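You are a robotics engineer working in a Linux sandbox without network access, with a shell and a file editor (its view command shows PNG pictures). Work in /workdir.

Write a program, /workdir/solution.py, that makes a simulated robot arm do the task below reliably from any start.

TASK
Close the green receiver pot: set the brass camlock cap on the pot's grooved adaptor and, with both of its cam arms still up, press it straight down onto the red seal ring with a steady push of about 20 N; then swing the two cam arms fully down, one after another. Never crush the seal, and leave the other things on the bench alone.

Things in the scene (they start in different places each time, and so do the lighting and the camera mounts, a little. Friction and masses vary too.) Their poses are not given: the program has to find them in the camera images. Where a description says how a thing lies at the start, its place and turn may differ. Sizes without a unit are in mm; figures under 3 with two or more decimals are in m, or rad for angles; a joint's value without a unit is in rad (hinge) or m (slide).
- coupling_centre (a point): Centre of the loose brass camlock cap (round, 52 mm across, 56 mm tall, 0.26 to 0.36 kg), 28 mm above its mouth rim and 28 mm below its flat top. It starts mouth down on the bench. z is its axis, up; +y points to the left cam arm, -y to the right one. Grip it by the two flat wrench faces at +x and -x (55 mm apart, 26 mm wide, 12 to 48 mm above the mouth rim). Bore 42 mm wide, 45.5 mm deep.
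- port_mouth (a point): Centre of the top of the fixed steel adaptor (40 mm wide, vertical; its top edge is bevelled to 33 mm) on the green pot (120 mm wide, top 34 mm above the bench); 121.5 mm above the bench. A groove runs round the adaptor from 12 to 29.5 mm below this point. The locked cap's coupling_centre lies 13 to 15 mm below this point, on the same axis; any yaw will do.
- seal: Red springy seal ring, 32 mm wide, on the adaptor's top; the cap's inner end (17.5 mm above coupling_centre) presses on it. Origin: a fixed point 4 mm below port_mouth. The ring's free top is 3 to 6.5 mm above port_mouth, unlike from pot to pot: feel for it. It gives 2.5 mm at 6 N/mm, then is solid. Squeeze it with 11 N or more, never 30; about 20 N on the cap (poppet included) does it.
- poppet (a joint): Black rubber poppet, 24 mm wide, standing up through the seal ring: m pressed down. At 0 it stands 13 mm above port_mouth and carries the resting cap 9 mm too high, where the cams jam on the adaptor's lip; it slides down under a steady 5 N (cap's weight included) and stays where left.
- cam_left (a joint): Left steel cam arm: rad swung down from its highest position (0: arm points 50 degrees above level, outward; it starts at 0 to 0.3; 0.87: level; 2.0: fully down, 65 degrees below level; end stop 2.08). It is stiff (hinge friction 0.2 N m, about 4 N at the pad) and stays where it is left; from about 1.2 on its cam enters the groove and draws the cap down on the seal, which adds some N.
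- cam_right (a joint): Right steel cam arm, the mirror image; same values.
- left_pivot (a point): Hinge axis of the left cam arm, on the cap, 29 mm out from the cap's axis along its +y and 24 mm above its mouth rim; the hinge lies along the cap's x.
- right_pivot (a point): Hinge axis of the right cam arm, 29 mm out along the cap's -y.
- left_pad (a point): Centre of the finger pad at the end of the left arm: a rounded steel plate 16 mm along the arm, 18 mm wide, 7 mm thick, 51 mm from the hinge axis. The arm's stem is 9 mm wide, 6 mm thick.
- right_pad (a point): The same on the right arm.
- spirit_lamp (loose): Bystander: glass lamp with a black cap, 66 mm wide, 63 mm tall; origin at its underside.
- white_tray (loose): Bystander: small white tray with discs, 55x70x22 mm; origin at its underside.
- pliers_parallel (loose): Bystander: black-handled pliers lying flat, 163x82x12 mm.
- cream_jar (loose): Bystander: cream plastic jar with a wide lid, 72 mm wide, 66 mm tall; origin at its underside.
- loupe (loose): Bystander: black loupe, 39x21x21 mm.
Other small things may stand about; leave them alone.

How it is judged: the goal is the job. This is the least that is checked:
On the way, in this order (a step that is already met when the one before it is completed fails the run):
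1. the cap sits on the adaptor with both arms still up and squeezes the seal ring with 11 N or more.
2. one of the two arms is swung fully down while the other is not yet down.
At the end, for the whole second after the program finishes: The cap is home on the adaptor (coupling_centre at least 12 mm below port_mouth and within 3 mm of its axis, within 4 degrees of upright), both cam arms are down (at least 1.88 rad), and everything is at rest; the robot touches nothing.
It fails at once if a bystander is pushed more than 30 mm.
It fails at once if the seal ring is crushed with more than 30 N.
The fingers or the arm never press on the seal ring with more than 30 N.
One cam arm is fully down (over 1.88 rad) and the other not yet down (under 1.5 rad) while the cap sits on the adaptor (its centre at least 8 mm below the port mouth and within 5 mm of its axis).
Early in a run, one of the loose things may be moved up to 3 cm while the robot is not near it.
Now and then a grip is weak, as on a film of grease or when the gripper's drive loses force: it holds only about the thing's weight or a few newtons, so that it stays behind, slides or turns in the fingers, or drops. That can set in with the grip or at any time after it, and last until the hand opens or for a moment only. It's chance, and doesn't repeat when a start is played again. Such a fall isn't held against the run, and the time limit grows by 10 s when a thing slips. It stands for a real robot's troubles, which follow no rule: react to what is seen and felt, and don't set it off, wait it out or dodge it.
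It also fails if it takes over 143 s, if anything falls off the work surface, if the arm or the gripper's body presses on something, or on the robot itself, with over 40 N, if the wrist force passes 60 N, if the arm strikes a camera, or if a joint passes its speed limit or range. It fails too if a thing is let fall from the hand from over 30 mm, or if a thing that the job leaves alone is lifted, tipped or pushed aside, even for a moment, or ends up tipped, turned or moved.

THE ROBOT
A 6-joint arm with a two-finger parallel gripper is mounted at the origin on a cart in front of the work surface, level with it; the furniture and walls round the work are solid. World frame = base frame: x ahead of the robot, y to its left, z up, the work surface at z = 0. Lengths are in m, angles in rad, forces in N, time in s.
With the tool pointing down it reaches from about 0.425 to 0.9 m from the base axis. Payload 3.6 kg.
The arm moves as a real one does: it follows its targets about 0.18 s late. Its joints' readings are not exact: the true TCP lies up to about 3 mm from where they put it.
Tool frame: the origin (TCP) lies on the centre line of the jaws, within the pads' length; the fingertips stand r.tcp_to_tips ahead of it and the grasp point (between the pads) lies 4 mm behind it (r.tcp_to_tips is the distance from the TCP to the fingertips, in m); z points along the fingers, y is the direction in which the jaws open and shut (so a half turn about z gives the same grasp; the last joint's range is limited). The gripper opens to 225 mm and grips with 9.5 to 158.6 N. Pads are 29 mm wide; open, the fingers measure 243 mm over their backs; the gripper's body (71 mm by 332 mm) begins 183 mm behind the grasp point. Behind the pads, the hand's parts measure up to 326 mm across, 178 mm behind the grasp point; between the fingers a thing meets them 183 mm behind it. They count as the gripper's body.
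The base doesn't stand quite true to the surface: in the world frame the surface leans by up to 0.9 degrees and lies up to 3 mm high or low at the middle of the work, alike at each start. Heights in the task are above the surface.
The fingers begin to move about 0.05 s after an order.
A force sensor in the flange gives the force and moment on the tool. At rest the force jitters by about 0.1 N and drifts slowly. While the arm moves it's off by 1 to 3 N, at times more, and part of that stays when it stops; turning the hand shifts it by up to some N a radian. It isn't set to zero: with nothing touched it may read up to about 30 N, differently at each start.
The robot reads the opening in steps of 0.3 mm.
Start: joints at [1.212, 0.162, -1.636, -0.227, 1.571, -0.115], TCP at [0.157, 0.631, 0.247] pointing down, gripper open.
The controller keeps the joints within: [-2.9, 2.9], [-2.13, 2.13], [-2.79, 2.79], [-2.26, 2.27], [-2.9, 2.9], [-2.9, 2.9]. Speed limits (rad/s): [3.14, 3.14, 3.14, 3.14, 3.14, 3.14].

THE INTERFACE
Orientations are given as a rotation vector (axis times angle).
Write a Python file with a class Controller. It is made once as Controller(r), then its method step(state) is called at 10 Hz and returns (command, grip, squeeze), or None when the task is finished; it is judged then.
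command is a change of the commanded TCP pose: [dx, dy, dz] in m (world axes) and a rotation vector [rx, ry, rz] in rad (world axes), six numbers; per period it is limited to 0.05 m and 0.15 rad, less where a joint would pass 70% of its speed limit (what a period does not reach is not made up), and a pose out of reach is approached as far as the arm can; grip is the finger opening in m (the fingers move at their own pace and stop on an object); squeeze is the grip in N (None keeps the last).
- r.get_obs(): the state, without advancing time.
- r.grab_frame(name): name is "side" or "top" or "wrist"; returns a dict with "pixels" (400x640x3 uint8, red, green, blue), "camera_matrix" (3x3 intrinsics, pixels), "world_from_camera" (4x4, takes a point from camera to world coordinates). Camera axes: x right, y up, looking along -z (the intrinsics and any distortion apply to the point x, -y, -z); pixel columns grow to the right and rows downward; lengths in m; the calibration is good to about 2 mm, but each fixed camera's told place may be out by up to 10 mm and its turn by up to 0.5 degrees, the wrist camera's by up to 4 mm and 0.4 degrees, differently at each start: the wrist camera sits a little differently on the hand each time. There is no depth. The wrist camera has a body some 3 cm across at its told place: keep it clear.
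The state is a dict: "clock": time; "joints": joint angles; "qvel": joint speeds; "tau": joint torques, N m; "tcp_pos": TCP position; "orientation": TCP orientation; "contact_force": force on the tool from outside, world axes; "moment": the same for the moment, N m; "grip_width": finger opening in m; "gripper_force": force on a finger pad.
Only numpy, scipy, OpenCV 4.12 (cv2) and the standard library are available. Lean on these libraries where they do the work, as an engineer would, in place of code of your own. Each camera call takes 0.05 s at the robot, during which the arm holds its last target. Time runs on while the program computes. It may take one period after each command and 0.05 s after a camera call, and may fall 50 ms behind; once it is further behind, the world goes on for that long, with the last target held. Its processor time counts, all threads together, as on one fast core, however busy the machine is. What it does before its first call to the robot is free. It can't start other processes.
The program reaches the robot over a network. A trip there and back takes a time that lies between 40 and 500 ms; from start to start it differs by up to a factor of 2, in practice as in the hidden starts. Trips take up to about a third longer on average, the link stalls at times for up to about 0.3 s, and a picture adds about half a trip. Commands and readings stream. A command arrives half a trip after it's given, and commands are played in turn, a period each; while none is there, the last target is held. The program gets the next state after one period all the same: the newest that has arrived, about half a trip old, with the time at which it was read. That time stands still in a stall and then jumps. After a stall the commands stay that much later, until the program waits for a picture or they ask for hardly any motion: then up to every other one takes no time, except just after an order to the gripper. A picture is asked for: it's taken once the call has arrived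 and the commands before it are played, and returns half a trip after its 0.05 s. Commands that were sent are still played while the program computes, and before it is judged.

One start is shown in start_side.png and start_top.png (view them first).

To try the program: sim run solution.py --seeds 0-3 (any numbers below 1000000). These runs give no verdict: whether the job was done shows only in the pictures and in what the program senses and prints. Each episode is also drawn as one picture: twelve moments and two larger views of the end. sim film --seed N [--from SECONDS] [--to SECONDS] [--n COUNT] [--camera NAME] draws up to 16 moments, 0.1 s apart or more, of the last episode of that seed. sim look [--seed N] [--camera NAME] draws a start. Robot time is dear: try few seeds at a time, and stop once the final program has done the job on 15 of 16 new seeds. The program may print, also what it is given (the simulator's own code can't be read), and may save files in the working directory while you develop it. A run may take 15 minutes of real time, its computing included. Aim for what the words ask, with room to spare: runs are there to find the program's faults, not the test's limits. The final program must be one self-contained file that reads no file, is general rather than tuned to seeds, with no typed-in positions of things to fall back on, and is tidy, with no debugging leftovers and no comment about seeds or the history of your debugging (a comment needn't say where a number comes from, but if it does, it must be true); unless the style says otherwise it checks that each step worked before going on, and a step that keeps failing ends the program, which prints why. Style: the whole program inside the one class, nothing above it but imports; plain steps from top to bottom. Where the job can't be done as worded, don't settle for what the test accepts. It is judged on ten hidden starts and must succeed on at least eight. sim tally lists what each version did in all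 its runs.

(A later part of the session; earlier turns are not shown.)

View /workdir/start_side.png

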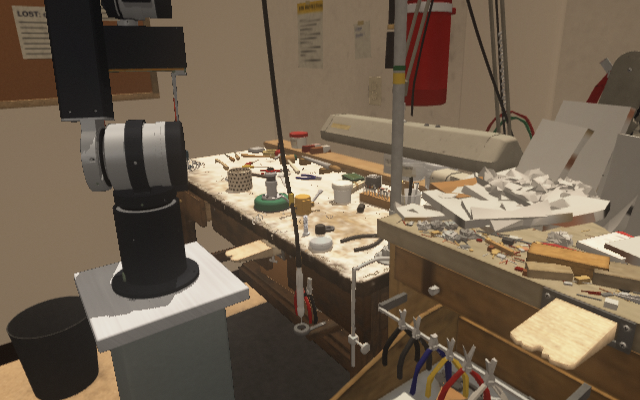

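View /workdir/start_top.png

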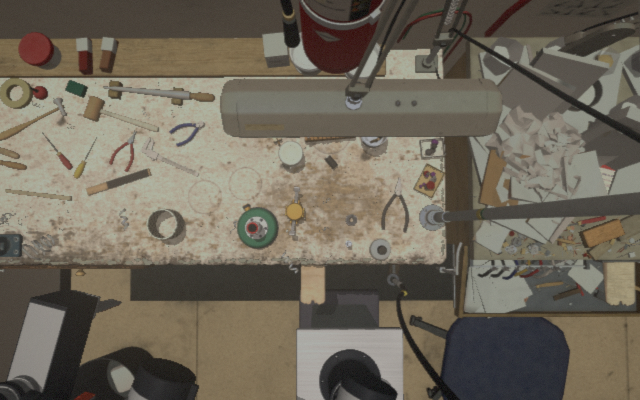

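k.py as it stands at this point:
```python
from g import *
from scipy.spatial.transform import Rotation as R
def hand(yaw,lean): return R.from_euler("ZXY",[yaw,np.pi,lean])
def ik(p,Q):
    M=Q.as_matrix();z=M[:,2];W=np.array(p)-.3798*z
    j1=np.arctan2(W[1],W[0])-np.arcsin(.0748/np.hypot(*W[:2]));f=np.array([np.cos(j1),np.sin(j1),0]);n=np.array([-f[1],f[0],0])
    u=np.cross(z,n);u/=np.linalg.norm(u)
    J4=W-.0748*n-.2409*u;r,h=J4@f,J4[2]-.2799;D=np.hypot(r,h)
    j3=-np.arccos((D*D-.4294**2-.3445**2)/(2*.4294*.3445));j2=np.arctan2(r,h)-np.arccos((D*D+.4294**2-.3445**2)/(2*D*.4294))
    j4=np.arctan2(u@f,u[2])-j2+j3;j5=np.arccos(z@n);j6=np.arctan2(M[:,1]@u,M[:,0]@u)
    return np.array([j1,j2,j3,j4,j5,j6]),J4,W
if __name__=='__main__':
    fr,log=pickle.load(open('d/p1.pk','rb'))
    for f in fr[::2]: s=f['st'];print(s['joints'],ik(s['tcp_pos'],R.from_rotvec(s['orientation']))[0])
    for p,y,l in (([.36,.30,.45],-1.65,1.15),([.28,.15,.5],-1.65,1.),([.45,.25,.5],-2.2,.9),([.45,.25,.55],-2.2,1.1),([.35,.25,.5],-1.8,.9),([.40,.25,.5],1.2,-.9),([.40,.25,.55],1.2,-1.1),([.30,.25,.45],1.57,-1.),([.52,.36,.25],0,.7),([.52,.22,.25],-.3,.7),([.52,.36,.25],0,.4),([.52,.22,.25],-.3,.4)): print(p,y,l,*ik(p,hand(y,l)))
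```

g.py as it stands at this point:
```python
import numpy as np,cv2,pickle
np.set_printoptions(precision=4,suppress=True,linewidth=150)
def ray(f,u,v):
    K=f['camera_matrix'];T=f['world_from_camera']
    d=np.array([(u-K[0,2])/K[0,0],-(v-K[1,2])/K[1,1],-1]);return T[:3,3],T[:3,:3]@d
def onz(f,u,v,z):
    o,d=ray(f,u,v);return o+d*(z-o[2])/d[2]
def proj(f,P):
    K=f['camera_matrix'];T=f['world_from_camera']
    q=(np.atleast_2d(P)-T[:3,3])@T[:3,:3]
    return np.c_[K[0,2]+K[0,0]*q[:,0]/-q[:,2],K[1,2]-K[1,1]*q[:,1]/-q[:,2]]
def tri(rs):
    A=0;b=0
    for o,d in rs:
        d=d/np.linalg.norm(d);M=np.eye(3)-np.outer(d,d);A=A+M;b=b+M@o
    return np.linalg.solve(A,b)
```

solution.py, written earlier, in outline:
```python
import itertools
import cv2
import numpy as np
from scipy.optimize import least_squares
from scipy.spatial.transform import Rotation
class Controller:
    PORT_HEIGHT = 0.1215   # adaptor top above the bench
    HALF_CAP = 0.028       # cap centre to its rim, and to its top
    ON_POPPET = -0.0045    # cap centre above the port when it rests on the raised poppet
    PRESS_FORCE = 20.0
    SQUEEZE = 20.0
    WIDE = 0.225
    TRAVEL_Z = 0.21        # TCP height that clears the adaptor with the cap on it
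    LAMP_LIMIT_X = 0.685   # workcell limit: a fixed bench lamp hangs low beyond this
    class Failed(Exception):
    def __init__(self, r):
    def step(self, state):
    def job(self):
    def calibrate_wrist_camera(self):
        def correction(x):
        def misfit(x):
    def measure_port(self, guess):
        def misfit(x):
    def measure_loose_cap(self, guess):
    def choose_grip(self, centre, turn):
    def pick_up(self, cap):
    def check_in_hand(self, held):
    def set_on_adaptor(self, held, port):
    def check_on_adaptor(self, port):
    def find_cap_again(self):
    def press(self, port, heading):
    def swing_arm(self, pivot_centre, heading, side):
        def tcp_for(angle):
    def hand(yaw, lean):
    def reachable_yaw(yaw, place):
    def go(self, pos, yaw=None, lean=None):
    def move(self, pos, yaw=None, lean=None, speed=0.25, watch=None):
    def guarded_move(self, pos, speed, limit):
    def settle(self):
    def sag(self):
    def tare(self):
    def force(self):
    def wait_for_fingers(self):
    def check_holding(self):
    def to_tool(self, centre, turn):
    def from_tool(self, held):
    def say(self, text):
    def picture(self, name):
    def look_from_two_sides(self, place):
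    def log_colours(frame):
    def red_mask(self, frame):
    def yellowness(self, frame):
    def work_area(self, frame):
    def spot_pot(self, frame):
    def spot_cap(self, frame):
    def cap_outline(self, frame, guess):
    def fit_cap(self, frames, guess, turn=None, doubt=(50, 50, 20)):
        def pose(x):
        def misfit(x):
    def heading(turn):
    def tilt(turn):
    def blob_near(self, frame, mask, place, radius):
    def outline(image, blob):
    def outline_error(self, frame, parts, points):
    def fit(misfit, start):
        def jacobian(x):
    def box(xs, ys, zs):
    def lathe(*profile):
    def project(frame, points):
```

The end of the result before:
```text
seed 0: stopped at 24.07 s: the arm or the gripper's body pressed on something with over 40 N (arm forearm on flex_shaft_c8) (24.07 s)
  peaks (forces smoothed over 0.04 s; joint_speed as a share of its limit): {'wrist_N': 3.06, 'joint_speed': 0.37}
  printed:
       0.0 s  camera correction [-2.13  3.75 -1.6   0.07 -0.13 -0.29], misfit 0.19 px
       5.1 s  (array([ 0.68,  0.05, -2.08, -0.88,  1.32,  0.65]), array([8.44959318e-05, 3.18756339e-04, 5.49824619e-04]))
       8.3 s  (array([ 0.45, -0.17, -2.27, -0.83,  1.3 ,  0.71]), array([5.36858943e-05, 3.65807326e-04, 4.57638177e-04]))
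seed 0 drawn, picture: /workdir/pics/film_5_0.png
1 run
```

```bash
cd /workdir; cat > p2_tail.py <<'E'

def _job(s):
    s.pos=np.array(s.state["tcp_pos"]); s.turn=Rotation.from_rotvec(s.state["orientation"])
    x=s.turn.apply([1,0,0]); s.yaw,s.lean=np.arctan2(x[1],x[0]),0.
    s.calibrate_wrist_camera(); s.picture('top'); s.picture('side')
    yield from s.move([.52,.40,.25],0,.4); yield from s.settle(); s.picture('wrist')
    yield from s.move([.52,.22,.25],-.3,.4); yield from s.settle(); s.picture('wrist')
    s.opening=0.
    yield from s.move([.54,.2,.2],0.,0.)
    for x,z,y0 in ((.63,.10,.04),(.63,.19,.06),(.56,.10,.09),(.50,.10,.115)):
        yield from s.move([x,.14,z]); yield from s.move([x,y0,z],speed=.1); yield from s.settle()
        sag=s.sag(); taus=[]
        while s.pos[1]>-.03:
            y=s.state['tcp_pos'][1]-sag[1]
            yield s.go([x,min(s.pos[1],max(y-.002,s.pos[1]-.0006)),z]); taus.append(s.state['tau'][0])
            s._dump(True) if len(taus)%10==0 else None
            if len(taus)>14 and abs(taus[-1]-np.median(taus[8:]))>1.5: break
        s.say(str((s.state['tcp_pos'].round(4),s.state['joints'].round(3),np.round(taus[-10:],1))))
        yield s.go(s.pos+[0,.012,0])
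        yield from s.move([x,.14,z])
Controller.job=_job
E
cat solution.py p2_tail.py dbg_tail.py > p2.py; sim run p2.py --seeds 1 | uniq
```

```text
seed 1: stopped at 29.93 s: the arm or the gripper's body pressed on something with over 40 N (arm forearm on flex_shaft_c8) (29.93 s)
  peaks (forces smoothed over 0.04 s; joint_speed as a share of its limit): {'wrist_N': 3.05, 'joint_speed': 0.27}
  printed:
       0.0 s  camera correction [ 1.56  2.91 -1.43  0.12 -0.07 -0.23], misfit 0.19 px
    dump 1.992
      29.4 s  (array([0.63  , 0.0046, 0.1007]), array([-0.112,  0.269, -1.971, -0.67 ,  1.571, -0.112]), array([-13.8, -13.9, -13.9, -13.9, -13.8, -13.8, -13.9, -14. , -14.7,
           -15.5]))
seed 1 drawn, picture: /workdir/pics/film_6_1.png
1 run
```

```bash
cd /workdir; cat > a4.py <<'E'
from k import *
fr,log,said=pickle.load(open('d/run_1.992.pk','rb'))
t0=pickle.load(open('d/p0_top.pk','rb'));s0=pickle.load(open('d/p0_side.pk','rb'))
def trace(f,u,v0,v1,dv):
    g=cv2.GaussianBlur(f['pixels'].max(2).astype('f4'),(0,0),1);o=[]
    for v in range(v0,v1,dv):
        w=g[v,int(u)-4:int(u)+6];k=w.argmin();ww=np.clip(w.min()+12-w,0,None);u=int(u)-4+(ww*np.arange(10)).sum()/ww.sum();o.append((u,v))
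    return np.array(o)
for t,s in ((t0,s0),(fr[1],fr[2])):
    S=trace(s,proj(s,[.285,-.085,.42])[0,0]+np.interp(0,[0,1],[0,0]),int(proj(s,[.285,-.085,.42])[0,1]),0,-1)
    S2=trace(s,S[0,0],int(S[0,1]),190,1);S=np.vstack([S[::-1],S2])
    u,v=proj(t,[.283,-.107,.28])[0];T=trace(t,u,int(v),399,1)
    for uv in T[::5]:
        z=np.linspace(0,1.1,1101);P=np.array([onz(t,*uv,k) for k in z]);q=proj(s,P)
        e=q[:,0]-np.interp(q[:,1],S[:,1],S[:,0]);i=abs(e).argmin();print(uv,P[i],q[i,1].round(),P[abs(P[:,0]-.285).argmin()])
cv2.imwrite('m.png',cv2.resize(np.vstack([fr[3]['pixels'],fr[4]['pixels']])[...,::-1],None,fx=2,fy=2))
E
python3 a4.py
```

View /workdir/m.png

```text
[407.3701 309.    ] [ 0.2807 -0.108   0.26  ] 158.0 [ 0.285  -0.1031  0.288 ]
[407.6686 314.    ] [ 0.2817 -0.095   0.338 ] 123.0 [ 0.285  -0.0916  0.358 ]
[408.8484 319.    ] [ 0.283  -0.0851  0.409 ] 91.0 [ 0.2851 -0.083   0.421 ]
[410.6256 324.    ] [ 0.2835 -0.0782  0.468 ] 64.0 [ 0.285  -0.0767  0.476 ]
[413.038 329.   ] [ 0.2827 -0.0744  0.514 ] 42.0 [ 0.285  -0.0722  0.526 ]
[415.2395 334.    ] [ 0.2841 -0.0686  0.566 ] 17.0 [ 0.2851 -0.0677  0.571 ]
[417.3651 339.    ] [ 0.2908 -0.0585  0.638 ] -17.0 [ 0.285  -0.0637  0.611 ]
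[420.1199 344.    ] [ 0.3153 -0.0342  0.783 ] -87.0 [ 0.285  -0.0609  0.648 ]
[423.2266 349.    ] [ 0.331 -0.019  0.878] -133.0 [ 0.285  -0.0589  0.682 ]
[426.6474 354.    ] [ 0.342  -0.0085  0.946 ] -167.0 [ 0.285  -0.0575  0.713 ]
[430.1059 359.    ] [ 0.3505 -0.0004  0.999 ] -193.0 [ 0.2849 -0.0564  0.741 ]
[433.8981 364.    ] [0.357  0.0055 1.04  ] -213.0 [ 0.2851 -0.0556  0.768 ]
[437.7753 369.    ] [0.362 0.01  1.073] -230.0 [ 0.285  -0.0552  0.792 ]
[441.4122 374.    ] [0.366  0.0138 1.1   ] -244.0 [ 0.2851 -0.0544  0.815 ]
[446.1815 379.    ] [0.3626 0.0106 1.1   ] -245.0 [ 0.285  -0.0551  0.836 ]
[450.0876 384.    ] [0.3592 0.0079 1.1   ] -247.0 [ 0.2851 -0.0546  0.856 ]
[454.0961 389.    ] [0.3558 0.0052 1.1   ] -248.0 [ 0.285  -0.0545  0.874 ]
[458.5791 394.    ] [0.3524 0.0021 1.1   ] -250.0 [ 0.2849 -0.0549  0.891 ]
[401.4553 293.    ] [ 0.2923 -0.0908  0.326 ] 124.0 [ 0.285  -0.0987  0.277 ]
[399.6313 298.    ] [ 0.2963 -0.0715  0.421 ] 80.0 [ 0.285  -0.0826  0.35  ]
[399.9954 303.    ] [ 0.2986 -0.0604  0.495 ] 46.0 [ 0.285  -0.0729  0.415 ]
[400.7921 308.    ] [ 0.2995 -0.0525  0.553 ] 18.0 [ 0.285  -0.0652  0.473 ]
[402.3844 313.    ] [ 0.3122 -0.0367  0.667 ] -38.0 [ 0.2849 -0.0598  0.524 ]
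[403.9155 318.    ] [ 0.3327 -0.0158  0.808 ] -108.0 [ 0.2851 -0.0547  0.571 ]
[405.9295 323.    ] [ 0.3459 -0.0026  0.901 ] -155.0 [ 0.2849 -0.0511  0.612 ]
[408.0918 328.    ] [0.3552 0.0067 0.968 ] -190.0 [ 0.2849 -0.048   0.65  ]
[410.6796 333.    ] [0.3617 0.013  1.017 ] -216.0 [ 0.285  -0.0458  0.685 ]
[413.4252 338.    ] [0.3671 0.0181 1.057 ] -238.0 [ 0.285  -0.0439  0.717 ]
[416.2364 343.    ] [0.3713 0.022  1.089 ] -255.0 [ 0.285  -0.0424  0.746 ]
[419.5456 348.    ] [0.3706 0.0219 1.1   ] -262.0 [ 0.285  -0.0416  0.773 ]
[423.0757 353.    ] [0.3672 0.0196 1.1   ] -264.0 [ 0.2851 -0.0412  0.798 ]
[426.4338 358.    ] [0.3637 0.0174 1.1   ] -265.0 [ 0.285  -0.0406  0.821 ]
[430.1775 363.    ] [0.3603 0.0149 1.1   ] -266.0 [ 0.2849 -0.0406  0.842 ]
[434.0653 368.    ] [0.3569 0.0123 1.1   ] -268.0 [ 0.2849 -0.0406  0.862 ]
[438.9316 373.    ] [0.3534 0.0091 1.1   ] -270.0 [ 0.285  -0.0417  0.881 ]
[442.3654 378.    ] [0.35   0.0068 1.1   ] -271.0 [ 0.2851 -0.0411  0.899 ]
[444.4995 383.    ] [0.3466 0.0055 1.1   ] -272.0 [ 0.285  -0.0394  0.915 ]
[449.0862 388.    ] [0.3432 0.0024 1.1   ] -274.0 [ 0.2849 -0.0403  0.93  ]
[453.3407 393.    ] [ 0.3397 -0.0004  1.1   ] -276.0 [ 0.285  -0.0407  0.945 ]
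[458.3047 398.    ] [ 0.3363 -0.0037  1.1   ] -277.0 [ 0.2851 -0.0417  0.959 ]
```

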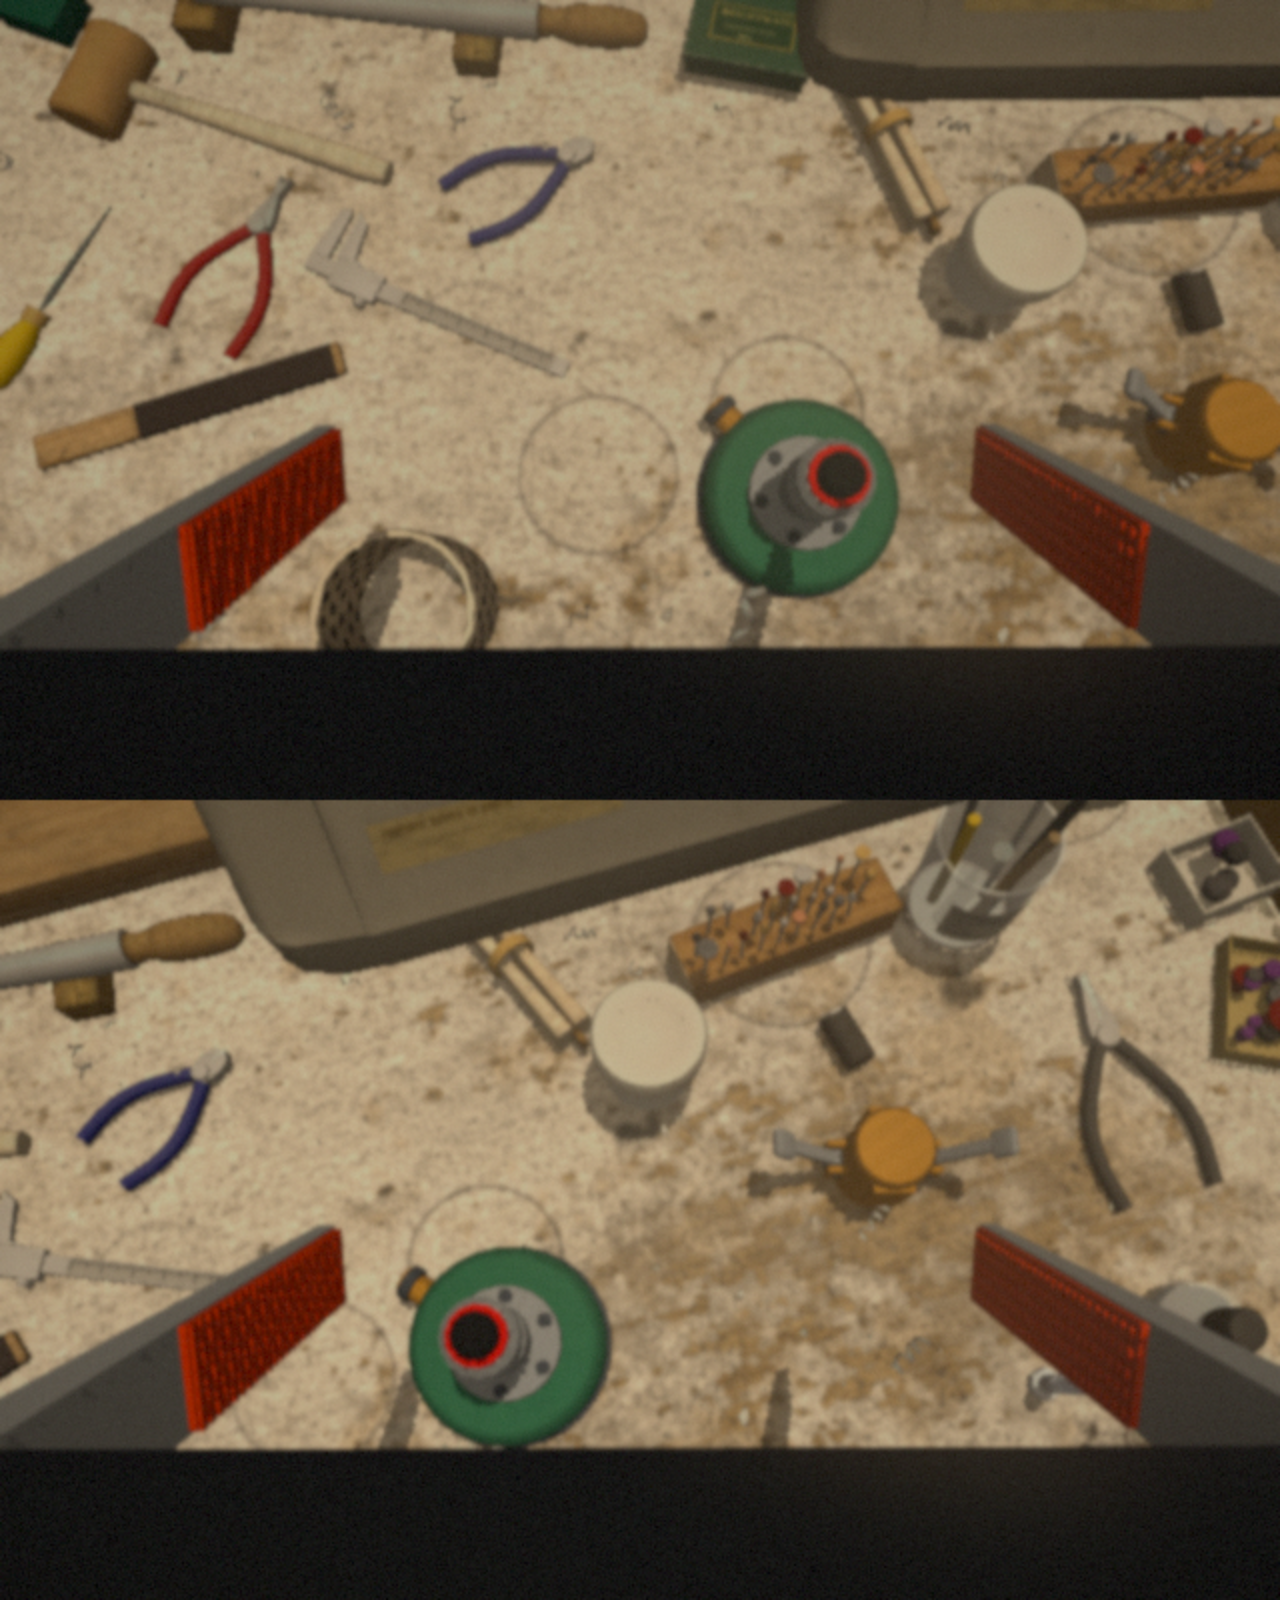

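```bash
cd /workdir; cat > a5.py <<'E'
from k import *
fr,log,said=pickle.load(open('d/run_1.992.pk','rb'))
a,b=fr[3],fr[4]
for p,q in (((917,66),(368,135)),((966,9),(379,70)),((885,98),(320,171)),((840,474),(475,535))):
    P=tri([ray(a,p[0]/2,p[1]/2),ray(b,q[0]/2,q[1]/2)]);print(P,proj(a,P)*2,proj(b,P)*2)
for z in (.18,.19,.2): print(onz(a,600,49,z),onz(b,300,109/2,z),onz(b,400,55/2,z))
E
python3 a5.py
```

```text
[0.6904 0.2907 0.227 ] [[916.7901  68.6128]] [[367.0178 132.518 ]]
[0.7031 0.2765 0.2466] [[965.8004  10.6521]] [[378.3996  68.4254]]
[0.6694 0.3092 0.2414] [[885.2504  95.0609]] [[321.0993 173.8174]]
[0.5311 0.3082 0.1282] [[840.1615 476.7406]] [[474.1393 532.3565]]
[0.705  0.1402 0.18  ] [0.6994 0.1909 0.18  ] [0.6981 0.0909 0.18  ]
[0.6989 0.1475 0.19  ] [0.6936 0.1921 0.19  ] [0.6923 0.0949 0.19  ]
[0.6929 0.1548 0.2   ] [0.6878 0.1933 0.2   ] [0.6865 0.0989 0.2   ]
```

```bash
cd /workdir; cat > a6.py <<'E'
from k import *
import sys
from scipy.optimize import least_squares
if len(sys.argv)>1: F=[f for f in pickle.load(open(sys.argv[1],'rb'))[0] if f['name']=='wrist'][1:]
else: F=[pickle.load(open('d/p1.pk','rb'))[0][i] for i in (1,2,3,4,5,6,7,9)]
sift=cv2.SIFT_create(3000,contrastThreshold=.01);m=np.zeros((400,640),'u1');m[:320]=1
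K=[sift.detectAndCompute(cv2.cvtColor(f['pixels'],cv2.COLOR_RGB2GRAY),m) for f in F];M=[]
for i in range(len(F)):
  for j in range(i):
    g=[a for a,b in cv2.BFMatcher().knnMatch(K[i][1],K[j][1],2) if a.distance<.75*b.distance]
    p=np.array([K[i][0][a.queryIdx].pt for a in g])-.25;q=np.array([K[j][0][a.trainIdx].pt for a in g])-.25
    if len(g)<10: continue
    k=np.array([np.linalg.norm(onz(F[i],*a,0)-onz(F[j],*b,0))<.014 and np.hypot(*(a-b))>5 for a,b in zip(p,q)])
    if k.sum()>15: M.append((i,j,p[k],q[k]))
print([(i,j,len(p)) for i,j,p,q in M])
def bp(f,p,x):
    Kk=f['camera_matrix'];d=(p-Kk[:2,2]-x[11:13])/(Kk[0,0]*(1+x[10]/100));d=d*(1+x[9]/100*(d*d).sum(1,keepdims=True))
    D=np.eye(4);D[:3,3]=x[:3]/1000;D[:3,:3]=R.from_rotvec(x[3:6],degrees=True).as_matrix();T=f['world_from_camera']@D
    r=np.c_[d[:,0],-d[:,1],-np.ones(len(d))]@T[:3,:3].T;n=np.r_[x[7:9]/57.3,1];o=T[:3,3]
    return (o+r*((x[6]/1000-n@(o-[.5,.2,0]))/(r@n))[:,None])[:,:2]*1000
for name,pr in (('nodist',[4,4,2,.4,.4,.4,9,2,2,1e-3,1e-3,1e-3,1e-3]),('k1',[4,4,2,.4,.4,.4,9,2,2,20,1e-3,1e-3,1e-3]),('all',[4,4,2,.4,.4,.4,9,2,2,20,1,3,3])):
    r=least_squares(lambda x:np.concatenate([(bp(F[i],p,x)-bp(F[j],q,x)).ravel() for i,j,p,q in M]+[x/pr*.5]),np.zeros(13),loss='soft_l1',f_scale=.3);print(name,r.x.round(2),np.median(abs(r.fun)))
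E
python3 a6.py
```

```text
[(1, 0, 1108), (2, 0, 439), (2, 1, 482), (3, 0, 167), (3, 1, 170), (3, 2, 107), (4, 0, 157), (4, 1, 150), (4, 2, 24), (4, 3, 938), (5, 0, 336), (5, 1, 382), (5, 2, 66), (5, 3, 414), (5, 4, 386), (6, 0, 103), (6, 1, 169), (6, 3, 110), (6, 4, 108), (6, 5, 348), (7, 0, 382), (7, 1, 411), (7, 2, 70), (7, 3, 443), (7, 4, 351), (7, 5, 757), (7, 6, 301)]
nodist [-1.57  3.76 -0.29  0.06 -0.11 -0.91  2.4   0.   -0.78 -0.    0.   -0.    0.  ] 0.14776041080750701
k1 [-1.61  3.72 -0.16  0.06 -0.12 -0.91  2.41  0.   -0.79 -0.1   0.   -0.   -0.  ] 0.14708444080110894
all [-1.67  3.61  0.67  0.07 -0.13 -0.91  2.39  0.   -0.79 -0.09  0.21  0.08  0.07] 0.1436293233540482
```

```bash
cd /workdir; cat > c.py <<'E'
from k import *
import itertools,time
def line(*pts):
    return np.vstack([np.linspace(a,b,int(np.linalg.norm(np.subtract(a,b))/.015)+2) for a,b in zip(pts,pts[1:])])
cable=line((.283,-.137,.16),(.283,-.108,.26),(.283,-.085,.41),(.283,-.070,.57),(.283,-.058,.75),(.283,-.058,.9))
lamp=np.vstack([line((x,-.38,z),(x,.345,z)) for x,z in((.69,.185),(.69,.23),(.69,.275),(.74,.275),(.79,.275))]+[line((.73,0,.28),(.73,0,.6)),line((.486,-.24,0),(.486,-.25,.8))])
O=np.vstack([cable,lamp])
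def clear(p,yaw,lean,det=False):
    Q=hand(yaw,lean);M=Q.as_matrix()
    with np.errstate(invalid='ignore'): q,J4,W=ik(p,Q)
    if not (np.abs(q)<np.array([2.9,2.13,2.79,2.26,2.9,2.9])-.2).all(): return -1
    f=np.array([np.cos(q[0]),np.sin(q[0]),0]);n=np.array([-f[1],f[0],0]);up=np.array([0,0,1.]);B=np.c_[f,n,up]
    E=.2799*up+.4294*(np.sin(q[1])*f+np.cos(q[1])*up);a=(J4-E)/.3445;u=(W-.0748*n-J4)/.2409
    bx=[(E,B,(.075,.09,.075)),((E+J4)/2,np.c_[a,n,np.cross(a,n)],(.172,.037,.04)),(J4+.015*n,B,(.057,.097,.057)),(W-.1*u,np.c_[u,n,np.cross(u,n)],(.14,.04,.04)),(p+M@[0,0,-.25],M,(.036,.166,.068)),(p+M@[.08,0,-.285],M,(.022,.025,.022))]
    d=[np.linalg.norm(np.maximum(abs((O-c)@A)-h,0),axis=1).min() for c,A,h in bx]
    return d if det else min(d)
def plan(c,h,top=.18):
    o=[]
    for skew,lean,half in itertools.product((0,8,-8,90,80,100,70,110,60,120),(0,10,-10,20,-20,30,-30),(0,180)):
        yaw=(np.radians(h+skew+half)+np.pi)%(2*np.pi)-np.pi
        o.append(((abs(skew) if abs(skew)<45 else 50+abs(skew-90)/2)+abs(lean)+abs(yaw),skew,lean,yaw))
    for _,skew,lean,yaw in sorted(o):
        z=.026 if abs(skew)<45 else .043
        if all(clear(np.r_[c,z+k]+.008*-hand(yaw,np.radians(lean)).apply([0,0,1]),yaw,np.radians(lean))>.010 for k in (0,.05,.10,.15)): return f"{'F' if abs(skew)<45 else 'r'}{skew:4d}/{lean:3d}"
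    return '  NONE   '
if __name__=='__main__':
    print(np.round(clear(np.array([.63,.0055,.1]),0,0,1),3),np.round(clear(np.array([.503,.114,.16]),1,0,1),3))
    for c in ((.48,.13),(.5,.1),(.52,.06),(.55,.0),(.55,.05),(.55,.1),(.59,0),(.59,.03),(.59,.08),(.62,.03),(.62,.07),(.65,.02),(.65,.05),(.65,.09),(.67,.06),(.54,.29)):
        print(c,' '.join(plan(c,h) for h in range(0,180,15)))
E
time python3 c.py
```

```text
[0.098 0.    0.037 0.06  0.025 0.   ] [0.233 0.054 0.008 0.126 0.073 0.185]
(0.48, 0.13) F   0/  0 F   0/  0 F   0/  0 F   0/  0 F   0/  0 F   0/  0 F   0/  0 F   0/  0 F   0/  0 F   0/  0 F   0/  0 F   0/  0
(0.5, 0.1) r  90/-10 r  90/ 10 F   0/-10 F   0/-10 F  -8/ 10 F   8/-10 F   0/-10 F   0/ 10 F   0/ 10 F   0/ 10 F   0/ 10 F  -8/ 10
(0.52, 0.06) F   0/ 10 F   0/ 10 F   0/ 10 F  -8/ 10 F   0/ 20 r 100/ 10 F   8/ 20 F   0/ 10 F   0/ 10 F  -8/ 20 r  90/ 20 F   8/ 10
(0.55, 0.0) r 120/ 20 r 100/ 30 r  90/ 20 r  80/ 30 r  60/ 20   NONE      NONE    F   8/ 30 F   0/ 20   NONE      NONE      NONE   
(0.55, 0.05) r 120/ 20 r 110/ 20 r  90/ 20 r  90/ 20 r 120/-10 r 100/-10 r  90/-10 F   8/ 30 F   0/ 20 F   0/ 20 F  -8/ 20 r  60/ 20
(0.55, 0.1) r 120/ 20 r 120/ 10 r 100/ 10 r  90/ 10 r  90/ 10 r  90/-10 r  90/-10 F   8/ 30 F   0/ 20 F   0/ 10 F   0/ 10 F   0/ 10
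(0.59, 0)   NONE      NONE    r 100/ 30   NONE    r  70/ 30 r 110/ 20   NONE    r  80/ 20 F   8/ 30 F  -8/ 30   NONE      NONE   
(0.59, 0.03)   NONE    r 120/ 30 r 110/ 20 r  90/ 30 r  80/ 20 r  60/ 30   NONE      NONE    F   8/ 30 F   8/ 20 F  -8/ 20   NONE   
(0.59, 0.08) F   0/  0 F   0/  0 r 110/ 20 r 120/  0 r 110/  0 r  90/  0 r  90/  0 r  90/  0 F   8/ 30 F   8/ 20 F   0/ 20 F   0/  0
(0.62, 0.03)   NONE      NONE    r 110/ 30 r 100/ 30 r  80/ 30 r  70/ 30   NONE      NONE      NONE    F   8/ 30 F  -8/ 30   NONE   
(0.62, 0.07) F   0/  0 F  -8/  0 r 120/ 20 r 110/ 20 r 120/  0 r 100/  0 r  90/  0 r  80/  0 r  60/  0 F   8/ 30 F   0/ 30 F   8/  0
(0.65, 0.02)   NONE      NONE      NONE      NONE      NONE      NONE      NONE      NONE      NONE      NONE      NONE      NONE   
(0.65, 0.05)   NONE      NONE    r 120/ 30   NONE    r  90/ 30   NONE    r  60/ 30   NONE      NONE      NONE    F   0/ 30   NONE   
(0.65, 0.09) F  -8/ 10   NONE    r 120/ 30 r 110/ 30 r 110/ 10 r 100/ 10 r  80/ 10 r  70/ 10   NONE      NONE    F   0/ 30 F   8/ 10
(0.67, 0.06) F   0/ 10   NONE      NONE      NONE    r 120/ 10   NONE    r  90/ 10   NONE    r  60/ 10   NONE      NONE      NONE   
(0.54, 0.29) F   0/  0 F   0/  0 F   0/  0 F  -8/  0 F  -8/ 10 F  -8/ 20 F   0/-30 F   0/ 20 F   8/  0 F   0/  0 F   0/  0 F   0/  0

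real	0m3.828s
user	0m4.171s
sys	0m0.067s
```

```bash
cd /workdir; mkdir -p looks; for i in 1 2 3 4 5 6; do cp pics/look_$i.png looks/$((i-1)).png; done; for i in $(seq 9 24); do cp pics/look_$i.png looks/$((i-3)).png; done; for s in $(seq 22 69); do f=$(sim look --seed $s --camera top | cut -d' ' -f2); cp $f looks/$s.png; done
cat > a7.py <<'E'
from g import *
from solution import Controller
class Rr: tcp_to_tips=.008
c=Controller(Rr());t=pickle.load(open('d/p0_top.pk','rb'))
sift=cv2.SIFT_create(contrastThreshold=.02);m=np.zeros((400,640),'u1');m[80:275,:450]=1;m[:145,220:]=0
k0,d0=sift.detectAndCompute(cv2.imread('looks/0.png',0),m);out=[];ims=[]
for i in range(70):
    a=cv2.imread(f'looks/{i}.png');k,d=sift.detectAndCompute(a,None)
    g=[x for x,y in cv2.BFMatcher().knnMatch(d0,d,2) if x.distance<.8*y.distance]
    H,_=cv2.estimateAffinePartial2D(np.array([k[x.trainIdx].pt for x in g]),np.array([k0[x.queryIdx].pt for x in g]),ransacReprojThreshold=1.5)
    a=cv2.warpAffine(a,H,(640,400));f=dict(t,pixels=a[...,::-1].copy());f['pixels'][:,450:]=100
    p=c.spot_pot(f);q=c.spot_cap(f);y=c.yellowness(f)
    hs=np.arange(0,180,3);sc=[]
    for h in np.radians(hs):
        r=np.r_[np.linspace(.038,.068,8),-np.linspace(.038,.068,8)];P=np.c_[q[0]+r*np.cos(h),q[1]+r*np.sin(h),abs(r)*.9];uv=proj(t,P).round().astype(int);sc.append(y[uv[:,1],uv[:,0]].mean())
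    out.append([i,p[0]-.006,p[1]-.003,q[0]-.005,q[1]-.002,hs[np.argmin(sc)]]);ims.append(a[125:275,150:400])
o=np.array(out);np.save('dist.npy',o);print(o.round(3),o.min(0),o.max(0))
cv2.imwrite('m.png',np.vstack([np.hstack(ims[i:i+7]) for i in range(0,70,7)]))
E
python3 a7.py
```

View /workdir/m.png

```text
[[  0.      0.444   0.35    0.499   0.113 114.   ]
 [  1.      0.53    0.309   0.545   0.064  72.   ]
 [  2.      0.46    0.315   0.565   0.099 126.   ]
 [  3.      0.592   0.258   0.51    0.073  63.   ]
 [  4.      0.477   0.328   0.627   0.035  99.   ]
 [  5.      0.564   0.297   0.456   0.148  87.   ]
 [  6.      0.448   0.318   0.551   0.162 126.   ]
 [  7.      0.451   0.385   0.513   0.249  18.   ]
 [  8.      0.473   0.314   0.496   0.133 123.   ]
 [  9.      0.505   0.38    0.586   0.084  18.   ]
 [ 10.      0.569   0.26    0.597   0.052  93.   ]
 [ 11.      0.478   0.426   0.482   0.255 150.   ]
 [ 12.      0.586   0.258   0.594   0.049 126.   ]
 [ 13.      0.443   0.382   0.467   0.194  63.   ]
 [ 14.      0.475   0.395   0.641   0.072  84.   ]
 [ 15.      0.57    0.347   0.531  -0.002  18.   ]
 [ 16.      0.475   0.433   0.568   0.018  66.   ]
 [ 17.      0.571   0.289   0.49    0.148 102.   ]
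 [ 18.      0.469   0.463   0.638   0.043  66.   ]
 [ 19.      0.576   0.353   0.47    0.113 144.   ]
 [ 20.      0.489   0.274   0.49    0.128 141.   ]
 [ 21.      0.491   0.33    0.565   0.125  63.   ]
 [ 22.      0.556   0.39    0.476   0.24   84.   ]
 [ 23.      0.598   0.325   0.574   0.162 162.   ]
 [ 24.      0.555   0.377   0.571   0.09   78.   ]
 [ 25.      0.458   0.201   0.522   0.052  69.   ]
 [ 26.      0.457   0.336   0.508   0.223 165.   ]
 [ 27.      0.503   0.377   0.508   0.2    60.   ]
 [ 28.      0.471   0.352   0.513   0.107  42.   ]
 [ 29.      0.486   0.363   0.528   0.212 132.   ]
 [ 30.      0.429   0.279   0.571   0.191  72.   ]
 [ 31.      0.593   0.314   0.484   0.058  72.   ]
 [ 32.      0.477   0.408   0.56    0.238  21.   ]
 [ 33.      0.498   0.311   0.594  -0.003  90.   ]
 [ 34.      0.494   0.353   0.536   0.076   9.   ]
 [ 35.      0.45    0.41    0.404   0.211 117.   ]
 [ 36.      0.434   0.298   0.598   0.221 168.   ]
 [ 37.      0.509   0.412   0.519   0.093  57.   ]
 [ 38.      0.524   0.341   0.539   0.032  24.   ]
 [ 39.      0.429   0.418   0.537   0.249   9.   ]
 [ 40.      0.551   0.356   0.464   0.203  15.   ]
 [ 41.      0.513   0.37    0.447   0.177 162.   ]
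 [ 42.      0.466   0.37    0.496   0.2    60.   ]
 [ 43.      0.532   0.398   0.627   0.186  90.   ]
 [ 44.      0.564   0.209   0.473   0.061 135.   ]
 [ 45.      0.439   0.398   0.6     0.157 114.   ]
 [ 46.      0.519   0.234   0.458   0.007  57.   ]
 [ 47.      0.452   0.412   0.594   0.006 120.   ]
 [ 48.      0.501   0.306   0.577   0.192  24.   ]
 [ 49.      0.591   0.31    0.441   0.174 144.   ]
 [ 50.      0.573   0.334   0.499   0.22  108.   ]
 [ 51.      0.467   0.277   0.568   0.041 117.   ]
 [ 52.      0.512   0.4     0.508   0.113 153.   ]
 [ 53.      0.545   0.349   0.536   0.099 126.   ]
 [ 54.      0.537   0.408   0.568   0.047 114.   ]
 [ 55.      0.619   0.315   0.516   0.243  81.   ]
 [ 56.      0.477   0.314   0.473   0.122  48.   ]
 [ 57.      0.503   0.398   0.438   0.119 105.   ]
 [ 58.      0.474   0.326   0.554  -0.014 120.   ]
 [ 59.      0.465   0.247   0.566   0.165   0.   ]
 [ 60.      0.452   0.294   0.484   0.107 159.   ]
 [ 61.      0.606   0.35    0.404   0.217 138.   ]
 [ 62.      0.615   0.305   0.519   0.22  171.   ]
 [ 63.      0.523   0.399   0.47    0.171  30.   ]
 [ 64.      0.458   0.416   0.598   0.119 123.   ]
 [ 65.      0.442   0.342   0.595   0.119  27.   ]
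 [ 66.      0.577   0.246   0.447   0.073 132.   ]
 [ 67.      0.472   0.351   0.487   0.084 159.   ]
 [ 68.      0.461   0.261   0.589   0.165  66.   ]
 [ 69.      0.478   0.325   0.58    0.171 171.   ]] [ 0.      0.4289  0.2005  0.4039 -0.0142  0.    ] [ 69.       0.6186   0.4626   0.6412   0.2549 171.    ]
```

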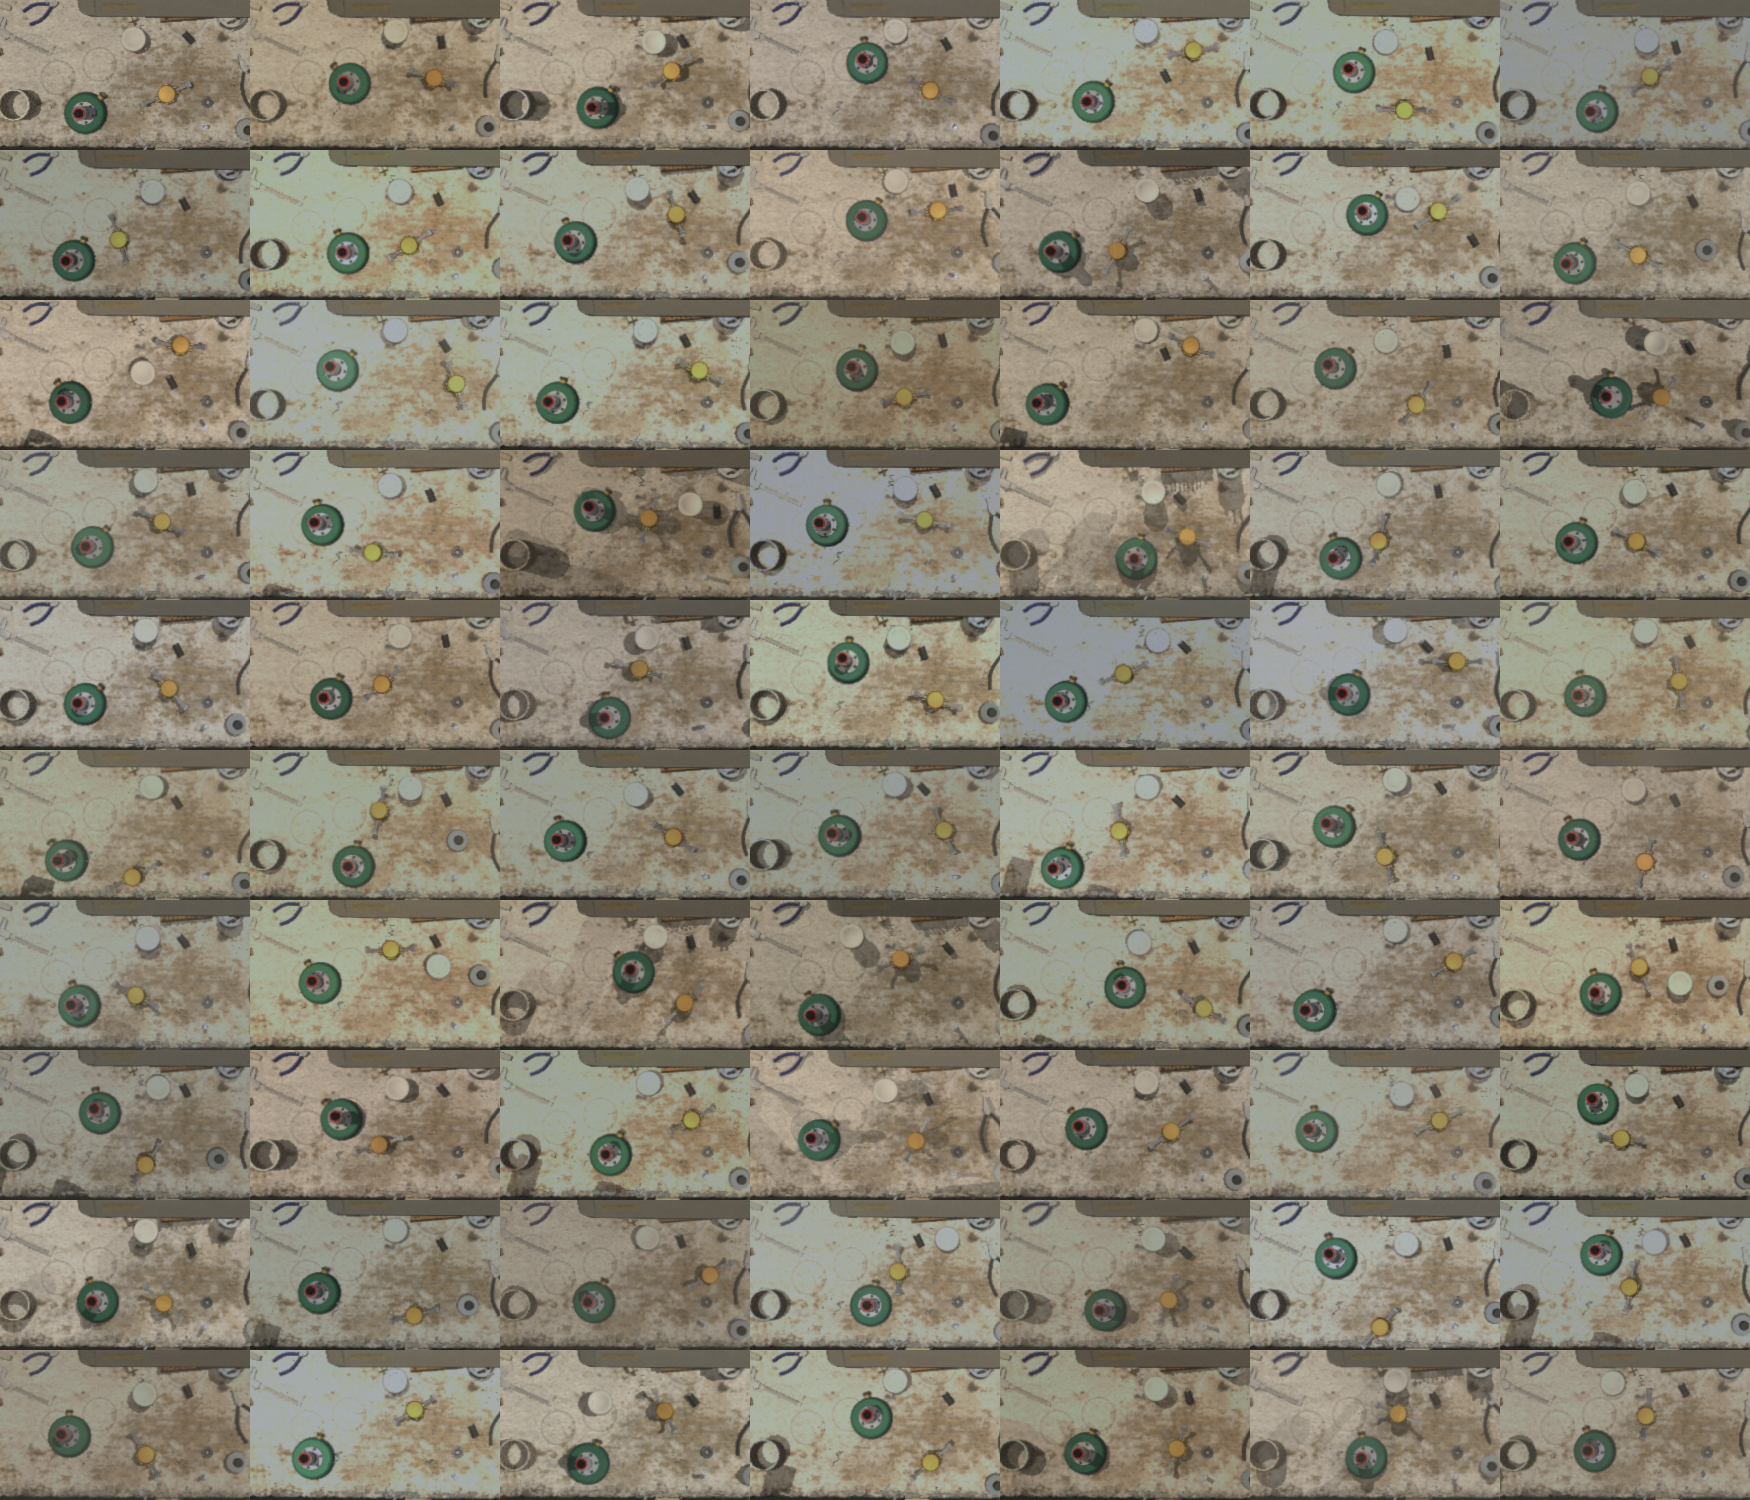

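```bash
cd /workdir; sed -i 's/line((.73,0,.28),(.73,0,.6))/line((.735,0,.28),(.76,-.01,.35),(.8,-.05,.6))/' c.py; cat > c2.py <<'E'
from c import *
D=np.load('dist.npy')
def plan(c,h,hs,skews,leans,mg=.01):
    o=[]
    for skew,lean,half in itertools.product(skews,leans,(0,180)):
        yaw=(np.radians(h+skew+half)+np.pi)%(2*np.pi)-np.pi;s=abs(skew)
        o.append(((s if s<=10 else 100+s/2 if s<60 else 50+(90-s)/2)+abs(lean)+abs(yaw),skew,lean,yaw))
    for _,skew,lean,yaw in sorted(o):
        z=.026 if abs(skew)<45 else .043
        if all(clear(np.r_[c,z+k]+.008*-hand(yaw,np.radians(lean)).apply([0,0,1]),yaw,np.radians(lean))>mg for k in hs): return f"{skew:4d}/{lean:3d}"
    return '  NONE  '
A=(0,5,-5,10,-10,90,80,-80,70,-70,60,-60);B=A+(20,-20,30,-30,40,-40,50,-50);L=(0,10,-10,20,-20,30,-30);L2=L+(40,-40,35,-35)
for d in D:
    r=[plan(d[3:5],d[5],hs,s,l) for hs,s,l in (((0,.05,.1,.15),A,L),((0,.05,.1,.15),A,L2),((0,.05,.1,.15),B,L2),((0,.04,.08),A,L2),((0,.04,.08),B,L2))]
    if r[0]!='   0/  0': print(d.round(2),*r)
E
time python3 c2.py
```

```text
[  0.     0.44   0.35   0.5    0.11 114.  ]    0/ 10    0/ 10    0/ 10    0/  0    0/  0
[ 1.    0.53  0.31  0.55  0.06 72.  ]   90/-10   90/-10   90/-10   90/-10   90/-10
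[  2.     0.46   0.32   0.57   0.1  126.  ]    0/ 20    0/ 20    0/ 20   10/ 10   10/ 10
[ 3.    0.59  0.26  0.51  0.07 63.  ]    5/ 20    5/ 20    5/ 20    5/ 20    5/ 20
[ 4.    0.48  0.33  0.63  0.03 99.  ]   NONE     NONE     40/ 30   80/  0   80/  0
[  6.     0.45   0.32   0.55   0.16 126.  ]    5/ 10    5/ 10    5/ 10    5/ 10    5/ 10
[ 9.    0.51  0.38  0.59  0.08 18.  ]  -60/ 20  -60/ 20  -60/ 20  -60/ 20  -60/ 20
[10.    0.57  0.26  0.6   0.05 93.  ]   90/  0   90/  0   90/  0   90/  0   90/  0
[ 12.     0.59   0.26   0.59   0.05 126.  ]    5/ 30    5/ 30    5/ 30    5/ 30    5/ 30
[14.    0.47  0.39  0.64  0.07 84.  ]   70/ 30   70/ 30   70/ 30   70/ 30   70/ 30
[15.    0.57  0.35  0.53 -0.   18.  ]    0/ 10    0/ 10    0/ 10    0/ 10    0/ 10
[16.    0.48  0.43  0.57  0.02 66.  ]   60/ 30   60/ 30   60/ 30   70/ 20   70/ 20
[18.    0.47  0.46  0.64  0.04 66.  ]   80/ 30   80/ 30   80/ 30   80/ 30   80/ 30
[ 19.     0.58   0.35   0.47   0.11 144.  ]   -5/ 10   -5/ 10   -5/ 10    0/  0    0/  0
[21.    0.49  0.33  0.57  0.12 63.  ]   90/ 10    0/ 35    0/ 35    0/ 35    0/ 35
[24.    0.55  0.38  0.57  0.09 78.  ]  -80/-10  -80/-10  -80/-10  -80/-10  -80/-10
[25.    0.46  0.2   0.52  0.05 69.  ]   -5/ 20   -5/ 20   -5/ 20   -5/ 20   -5/ 20
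[28.    0.47  0.35  0.51  0.11 42.  ]   -5/-10   -5/-10   -5/-10   -5/-10   -5/-10
[30.    0.43  0.28  0.57  0.19 72.  ]   90/  0   90/  0   90/  0   90/  0   90/  0
[31.    0.59  0.31  0.48  0.06 72.  ]    0/-10    0/-10    0/-10    0/-10    0/-10
[33.    0.5   0.31  0.59 -0.   90.  ]   NONE     NONE     40/ 30   NONE     40/ 30
[34.    0.49  0.35  0.54  0.08  9.  ]  -60/ 10  -60/ 10  -60/ 10  -60/ 10  -60/ 10
[37.    0.51  0.41  0.52  0.09 57.  ]    5/ 20    5/ 20    5/ 20    5/ 20    5/ 20
[38.    0.52  0.34  0.54  0.03 24.  ]   90/ 20   90/ 20   90/ 20   90/ 20   90/ 20
[43.    0.53  0.4   0.63  0.19 90.  ]   90/  0   90/  0   90/  0   90/  0   90/  0
[ 44.     0.56   0.21   0.47   0.06 135.  ]  -10/ 10  -10/ 10  -10/ 10  -10/ 10  -10/ 10
[ 45.     0.44   0.4    0.6    0.16 114.  ]   80/  0   80/  0   80/  0   80/  0   80/  0
[ 47.     0.45   0.41   0.59   0.01 120.  ]   10/ 30   10/ 30   10/ 30   10/ 30   10/ 30
[ 51.     0.47   0.28   0.57   0.04 117.  ]    5/ 30    5/ 30    5/ 30   10/ 20   10/ 20
[ 52.     0.51   0.4    0.51   0.11 153.  ]    0/ 10    0/ 10    0/ 10    0/  0    0/  0
[ 53.     0.54   0.35   0.54   0.1  126.  ]    0/ 10    0/ 10    0/ 10    0/ 10    0/ 10
[ 54.     0.54   0.41   0.57   0.05 114.  ]    5/ 30    5/ 30    5/ 30    5/ 30    5/ 30
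[55.    0.62  0.32  0.52  0.24 81.  ]    0/ 10    0/ 10    0/ 10    0/ 10    0/ 10
[ 58.     0.47   0.33   0.55  -0.01 120.  ]    0/ 30    0/ 30    0/ 30    0/ 20    0/ 20
[ 60.     0.45   0.29   0.48   0.11 159.  ]    0/-20    0/-20    0/-20    0/-20    0/-20
[ 64.     0.46   0.42   0.6    0.12 123.  ]   10/ 30   10/ 30   10/ 30   10/ 30   10/ 30
[65.    0.44  0.34  0.59  0.12 27.  ]  -10/  0  -10/  0  -10/  0  -10/  0  -10/  0
[ 67.     0.47   0.35   0.49   0.08 159.  ]   90/-10   90/-10   90/-10   90/-10   90/-10
[68.    0.46  0.26  0.59  0.17 66.  ]  -80/  0  -80/  0  -80/  0  -80/  0  -80/  0

real	0m4.235s
user	0m4.769s
sys	0m0.035s
```

```bash
cd /workdir; cat > c3.py <<'E'
from c import *
from functools import lru_cache
D=np.load('dist.npy')
a=np.radians(50)
arm=np.array([(x,s*(29+l*np.cos(a)-3*np.sin(a)),24+l*np.sin(a)+3*np.cos(a)) for s in(1,-1) for l in range(0,60,2) for x in (np.linspace(-4.5,4.5,3) if l<43 else (-9,0,9))]+[(x,y,31) for x in(-10.7,10.7) for y in(-36,-30,30,36)])
@lru_cache(None)
def tip(skew,lean):
    M=hand(np.radians(90+skew),np.radians(lean)).as_matrix();w=36 if abs(skew)<=10 else 35 if abs(skew)<60 else 29.5
    for z in range(26,53):
        q=(arm-[0,0,z])@M;q[:,1]=abs(q[:,1])
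        if np.linalg.norm(np.maximum(abs(q-[0,(26+w+9)/2,-60])-[14.5,(w+9-26)/2,60],0),axis=1).min()>1.5: return z
    return 99
for s in (0,10,20,30,40,45,50,60,70,80,90): print(s,[tip(s,l) for l in (0,10,20,30,40)])
def plan(c,h,hs,skews,leans,mg=.01):
    o=[]
    for skew,lean,half in itertools.product(skews,leans,(0,180)):
        yaw=(np.radians(h+skew+half)+np.pi)%(2*np.pi)-np.pi;s=abs(skew)
        if tip(skew,lean)<=45:o.append(((s if s<=10 else 50+s if s<60 else 80+(90-s)/2)+abs(lean)+abs(yaw),skew,lean,yaw))
    for _,skew,lean,yaw in sorted(o):
        z=tip(skew,lean)/1000
        if all(clear(np.r_[c,z+k]+.008*-hand(yaw,np.radians(lean)).apply([0,0,1]),yaw,np.radians(lean))>mg for k in hs): return f"{skew:4d}/{lean:3d}"
    return '  NONE  '
F=(0,5,-5,10,-10);Rd=(90,80,-80,70,-70,60,-60);C=(15,-15,20,-20,25,-25,30,-30,35,-35,40,-40,45,-45);L=(0,10,-10,20,-20,30,-30,35,-35,40,-40,45,-45)
H=(0,.05,.1,.15);h2=(0,.04,.08)
for d in D:
    r=[plan(d[3:5],d[5],hs,s,L) for hs,s in ((H,F),(h2,F),(H,F+Rd),(h2,F+Rd),(H,F+C),(H,F+C+Rd))]
    if 'NONE' in r[0] or abs(int(r[0][5:]))>30: print(d.round(2),*r)
E
time python3 c3.py
```

```text
0 [26, 26, 26, 26, 26]
10 [26, 26, 26, 26, 26]
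20 [26, 26, 26, 26, 28]
30 [26, 26, 26, 26, 35]
40 [26, 32, 34, 36, 43]
45 [33, 35, 38, 40, 45]
50 [33, 35, 37, 40, 46]
60 [42, 44, 45, 47, 49]
70 [46, 48, 50, 51, 52]
80 [44, 46, 49, 51, 99]
90 [43, 44, 45, 46, 47]
[ 1.    0.53  0.31  0.55  0.06 72.  ]   NONE     NONE     90/-10   90/-10  -20/ 20   90/-10
[ 4.    0.48  0.33  0.63  0.03 99.  ]   NONE     NONE     NONE     80/  0   45/ 30   45/ 30
[ 9.    0.51  0.38  0.59  0.08 18.  ]   NONE     NONE    -60/ 20  -60/ 20  -45/ 20  -45/ 20
[10.    0.57  0.26  0.6   0.05 93.  ]   NONE     NONE     90/  0   90/  0   40/ 30   90/  0
[14.    0.47  0.39  0.64  0.07 84.  ]   NONE     NONE     NONE     NONE     NONE     NONE  
[16.    0.48  0.43  0.57  0.02 66.  ]   NONE     NONE     NONE     NONE    -30/ 20  -30/ 20
[18.    0.47  0.46  0.64  0.04 66.  ]   NONE     NONE     NONE     NONE     NONE     NONE  
[21.    0.49  0.33  0.57  0.12 63.  ]    0/ 35    0/ 35    0/ 35    0/ 35    0/ 35    0/ 35
[24.    0.55  0.38  0.57  0.09 78.  ]   NONE     NONE     90/ 20   90/ 20  -45/ 20   90/ 20
[30.    0.43  0.28  0.57  0.19 72.  ]   NONE     NONE     90/  0   90/  0  -45/  0   90/  0
[33.    0.5   0.31  0.59 -0.   90.  ]   NONE     NONE     NONE     NONE     40/ 30   40/ 30
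[34.    0.49  0.35  0.54  0.08  9.  ]   NONE     NONE    -60/ 10  -60/ 10  -45/ 10  -45/ 10
[38.    0.52  0.34  0.54  0.03 24.  ]   NONE     NONE     90/ 20   90/ 20   25/ 20   25/ 20
[43.    0.53  0.4   0.63  0.19 90.  ]   NONE     NONE     90/  0   90/  0   35/ 40   90/  0
[ 45.     0.44   0.4    0.6    0.16 114.  ]   10/ 45   10/ 45   10/ 45   10/ 45   10/ 45   10/ 45
[ 67.     0.47   0.35   0.49   0.08 159.  ]   NONE     NONE     90/-10   90/-10  -15/ 10  -15/ 10
[68.    0.46  0.26  0.59  0.17 66.  ]   NONE     NONE    -80/  0  -80/  0  -35/ 10  -80/  0

real	0m6.393s
user	0m6.908s
sys	0m0.054s
```

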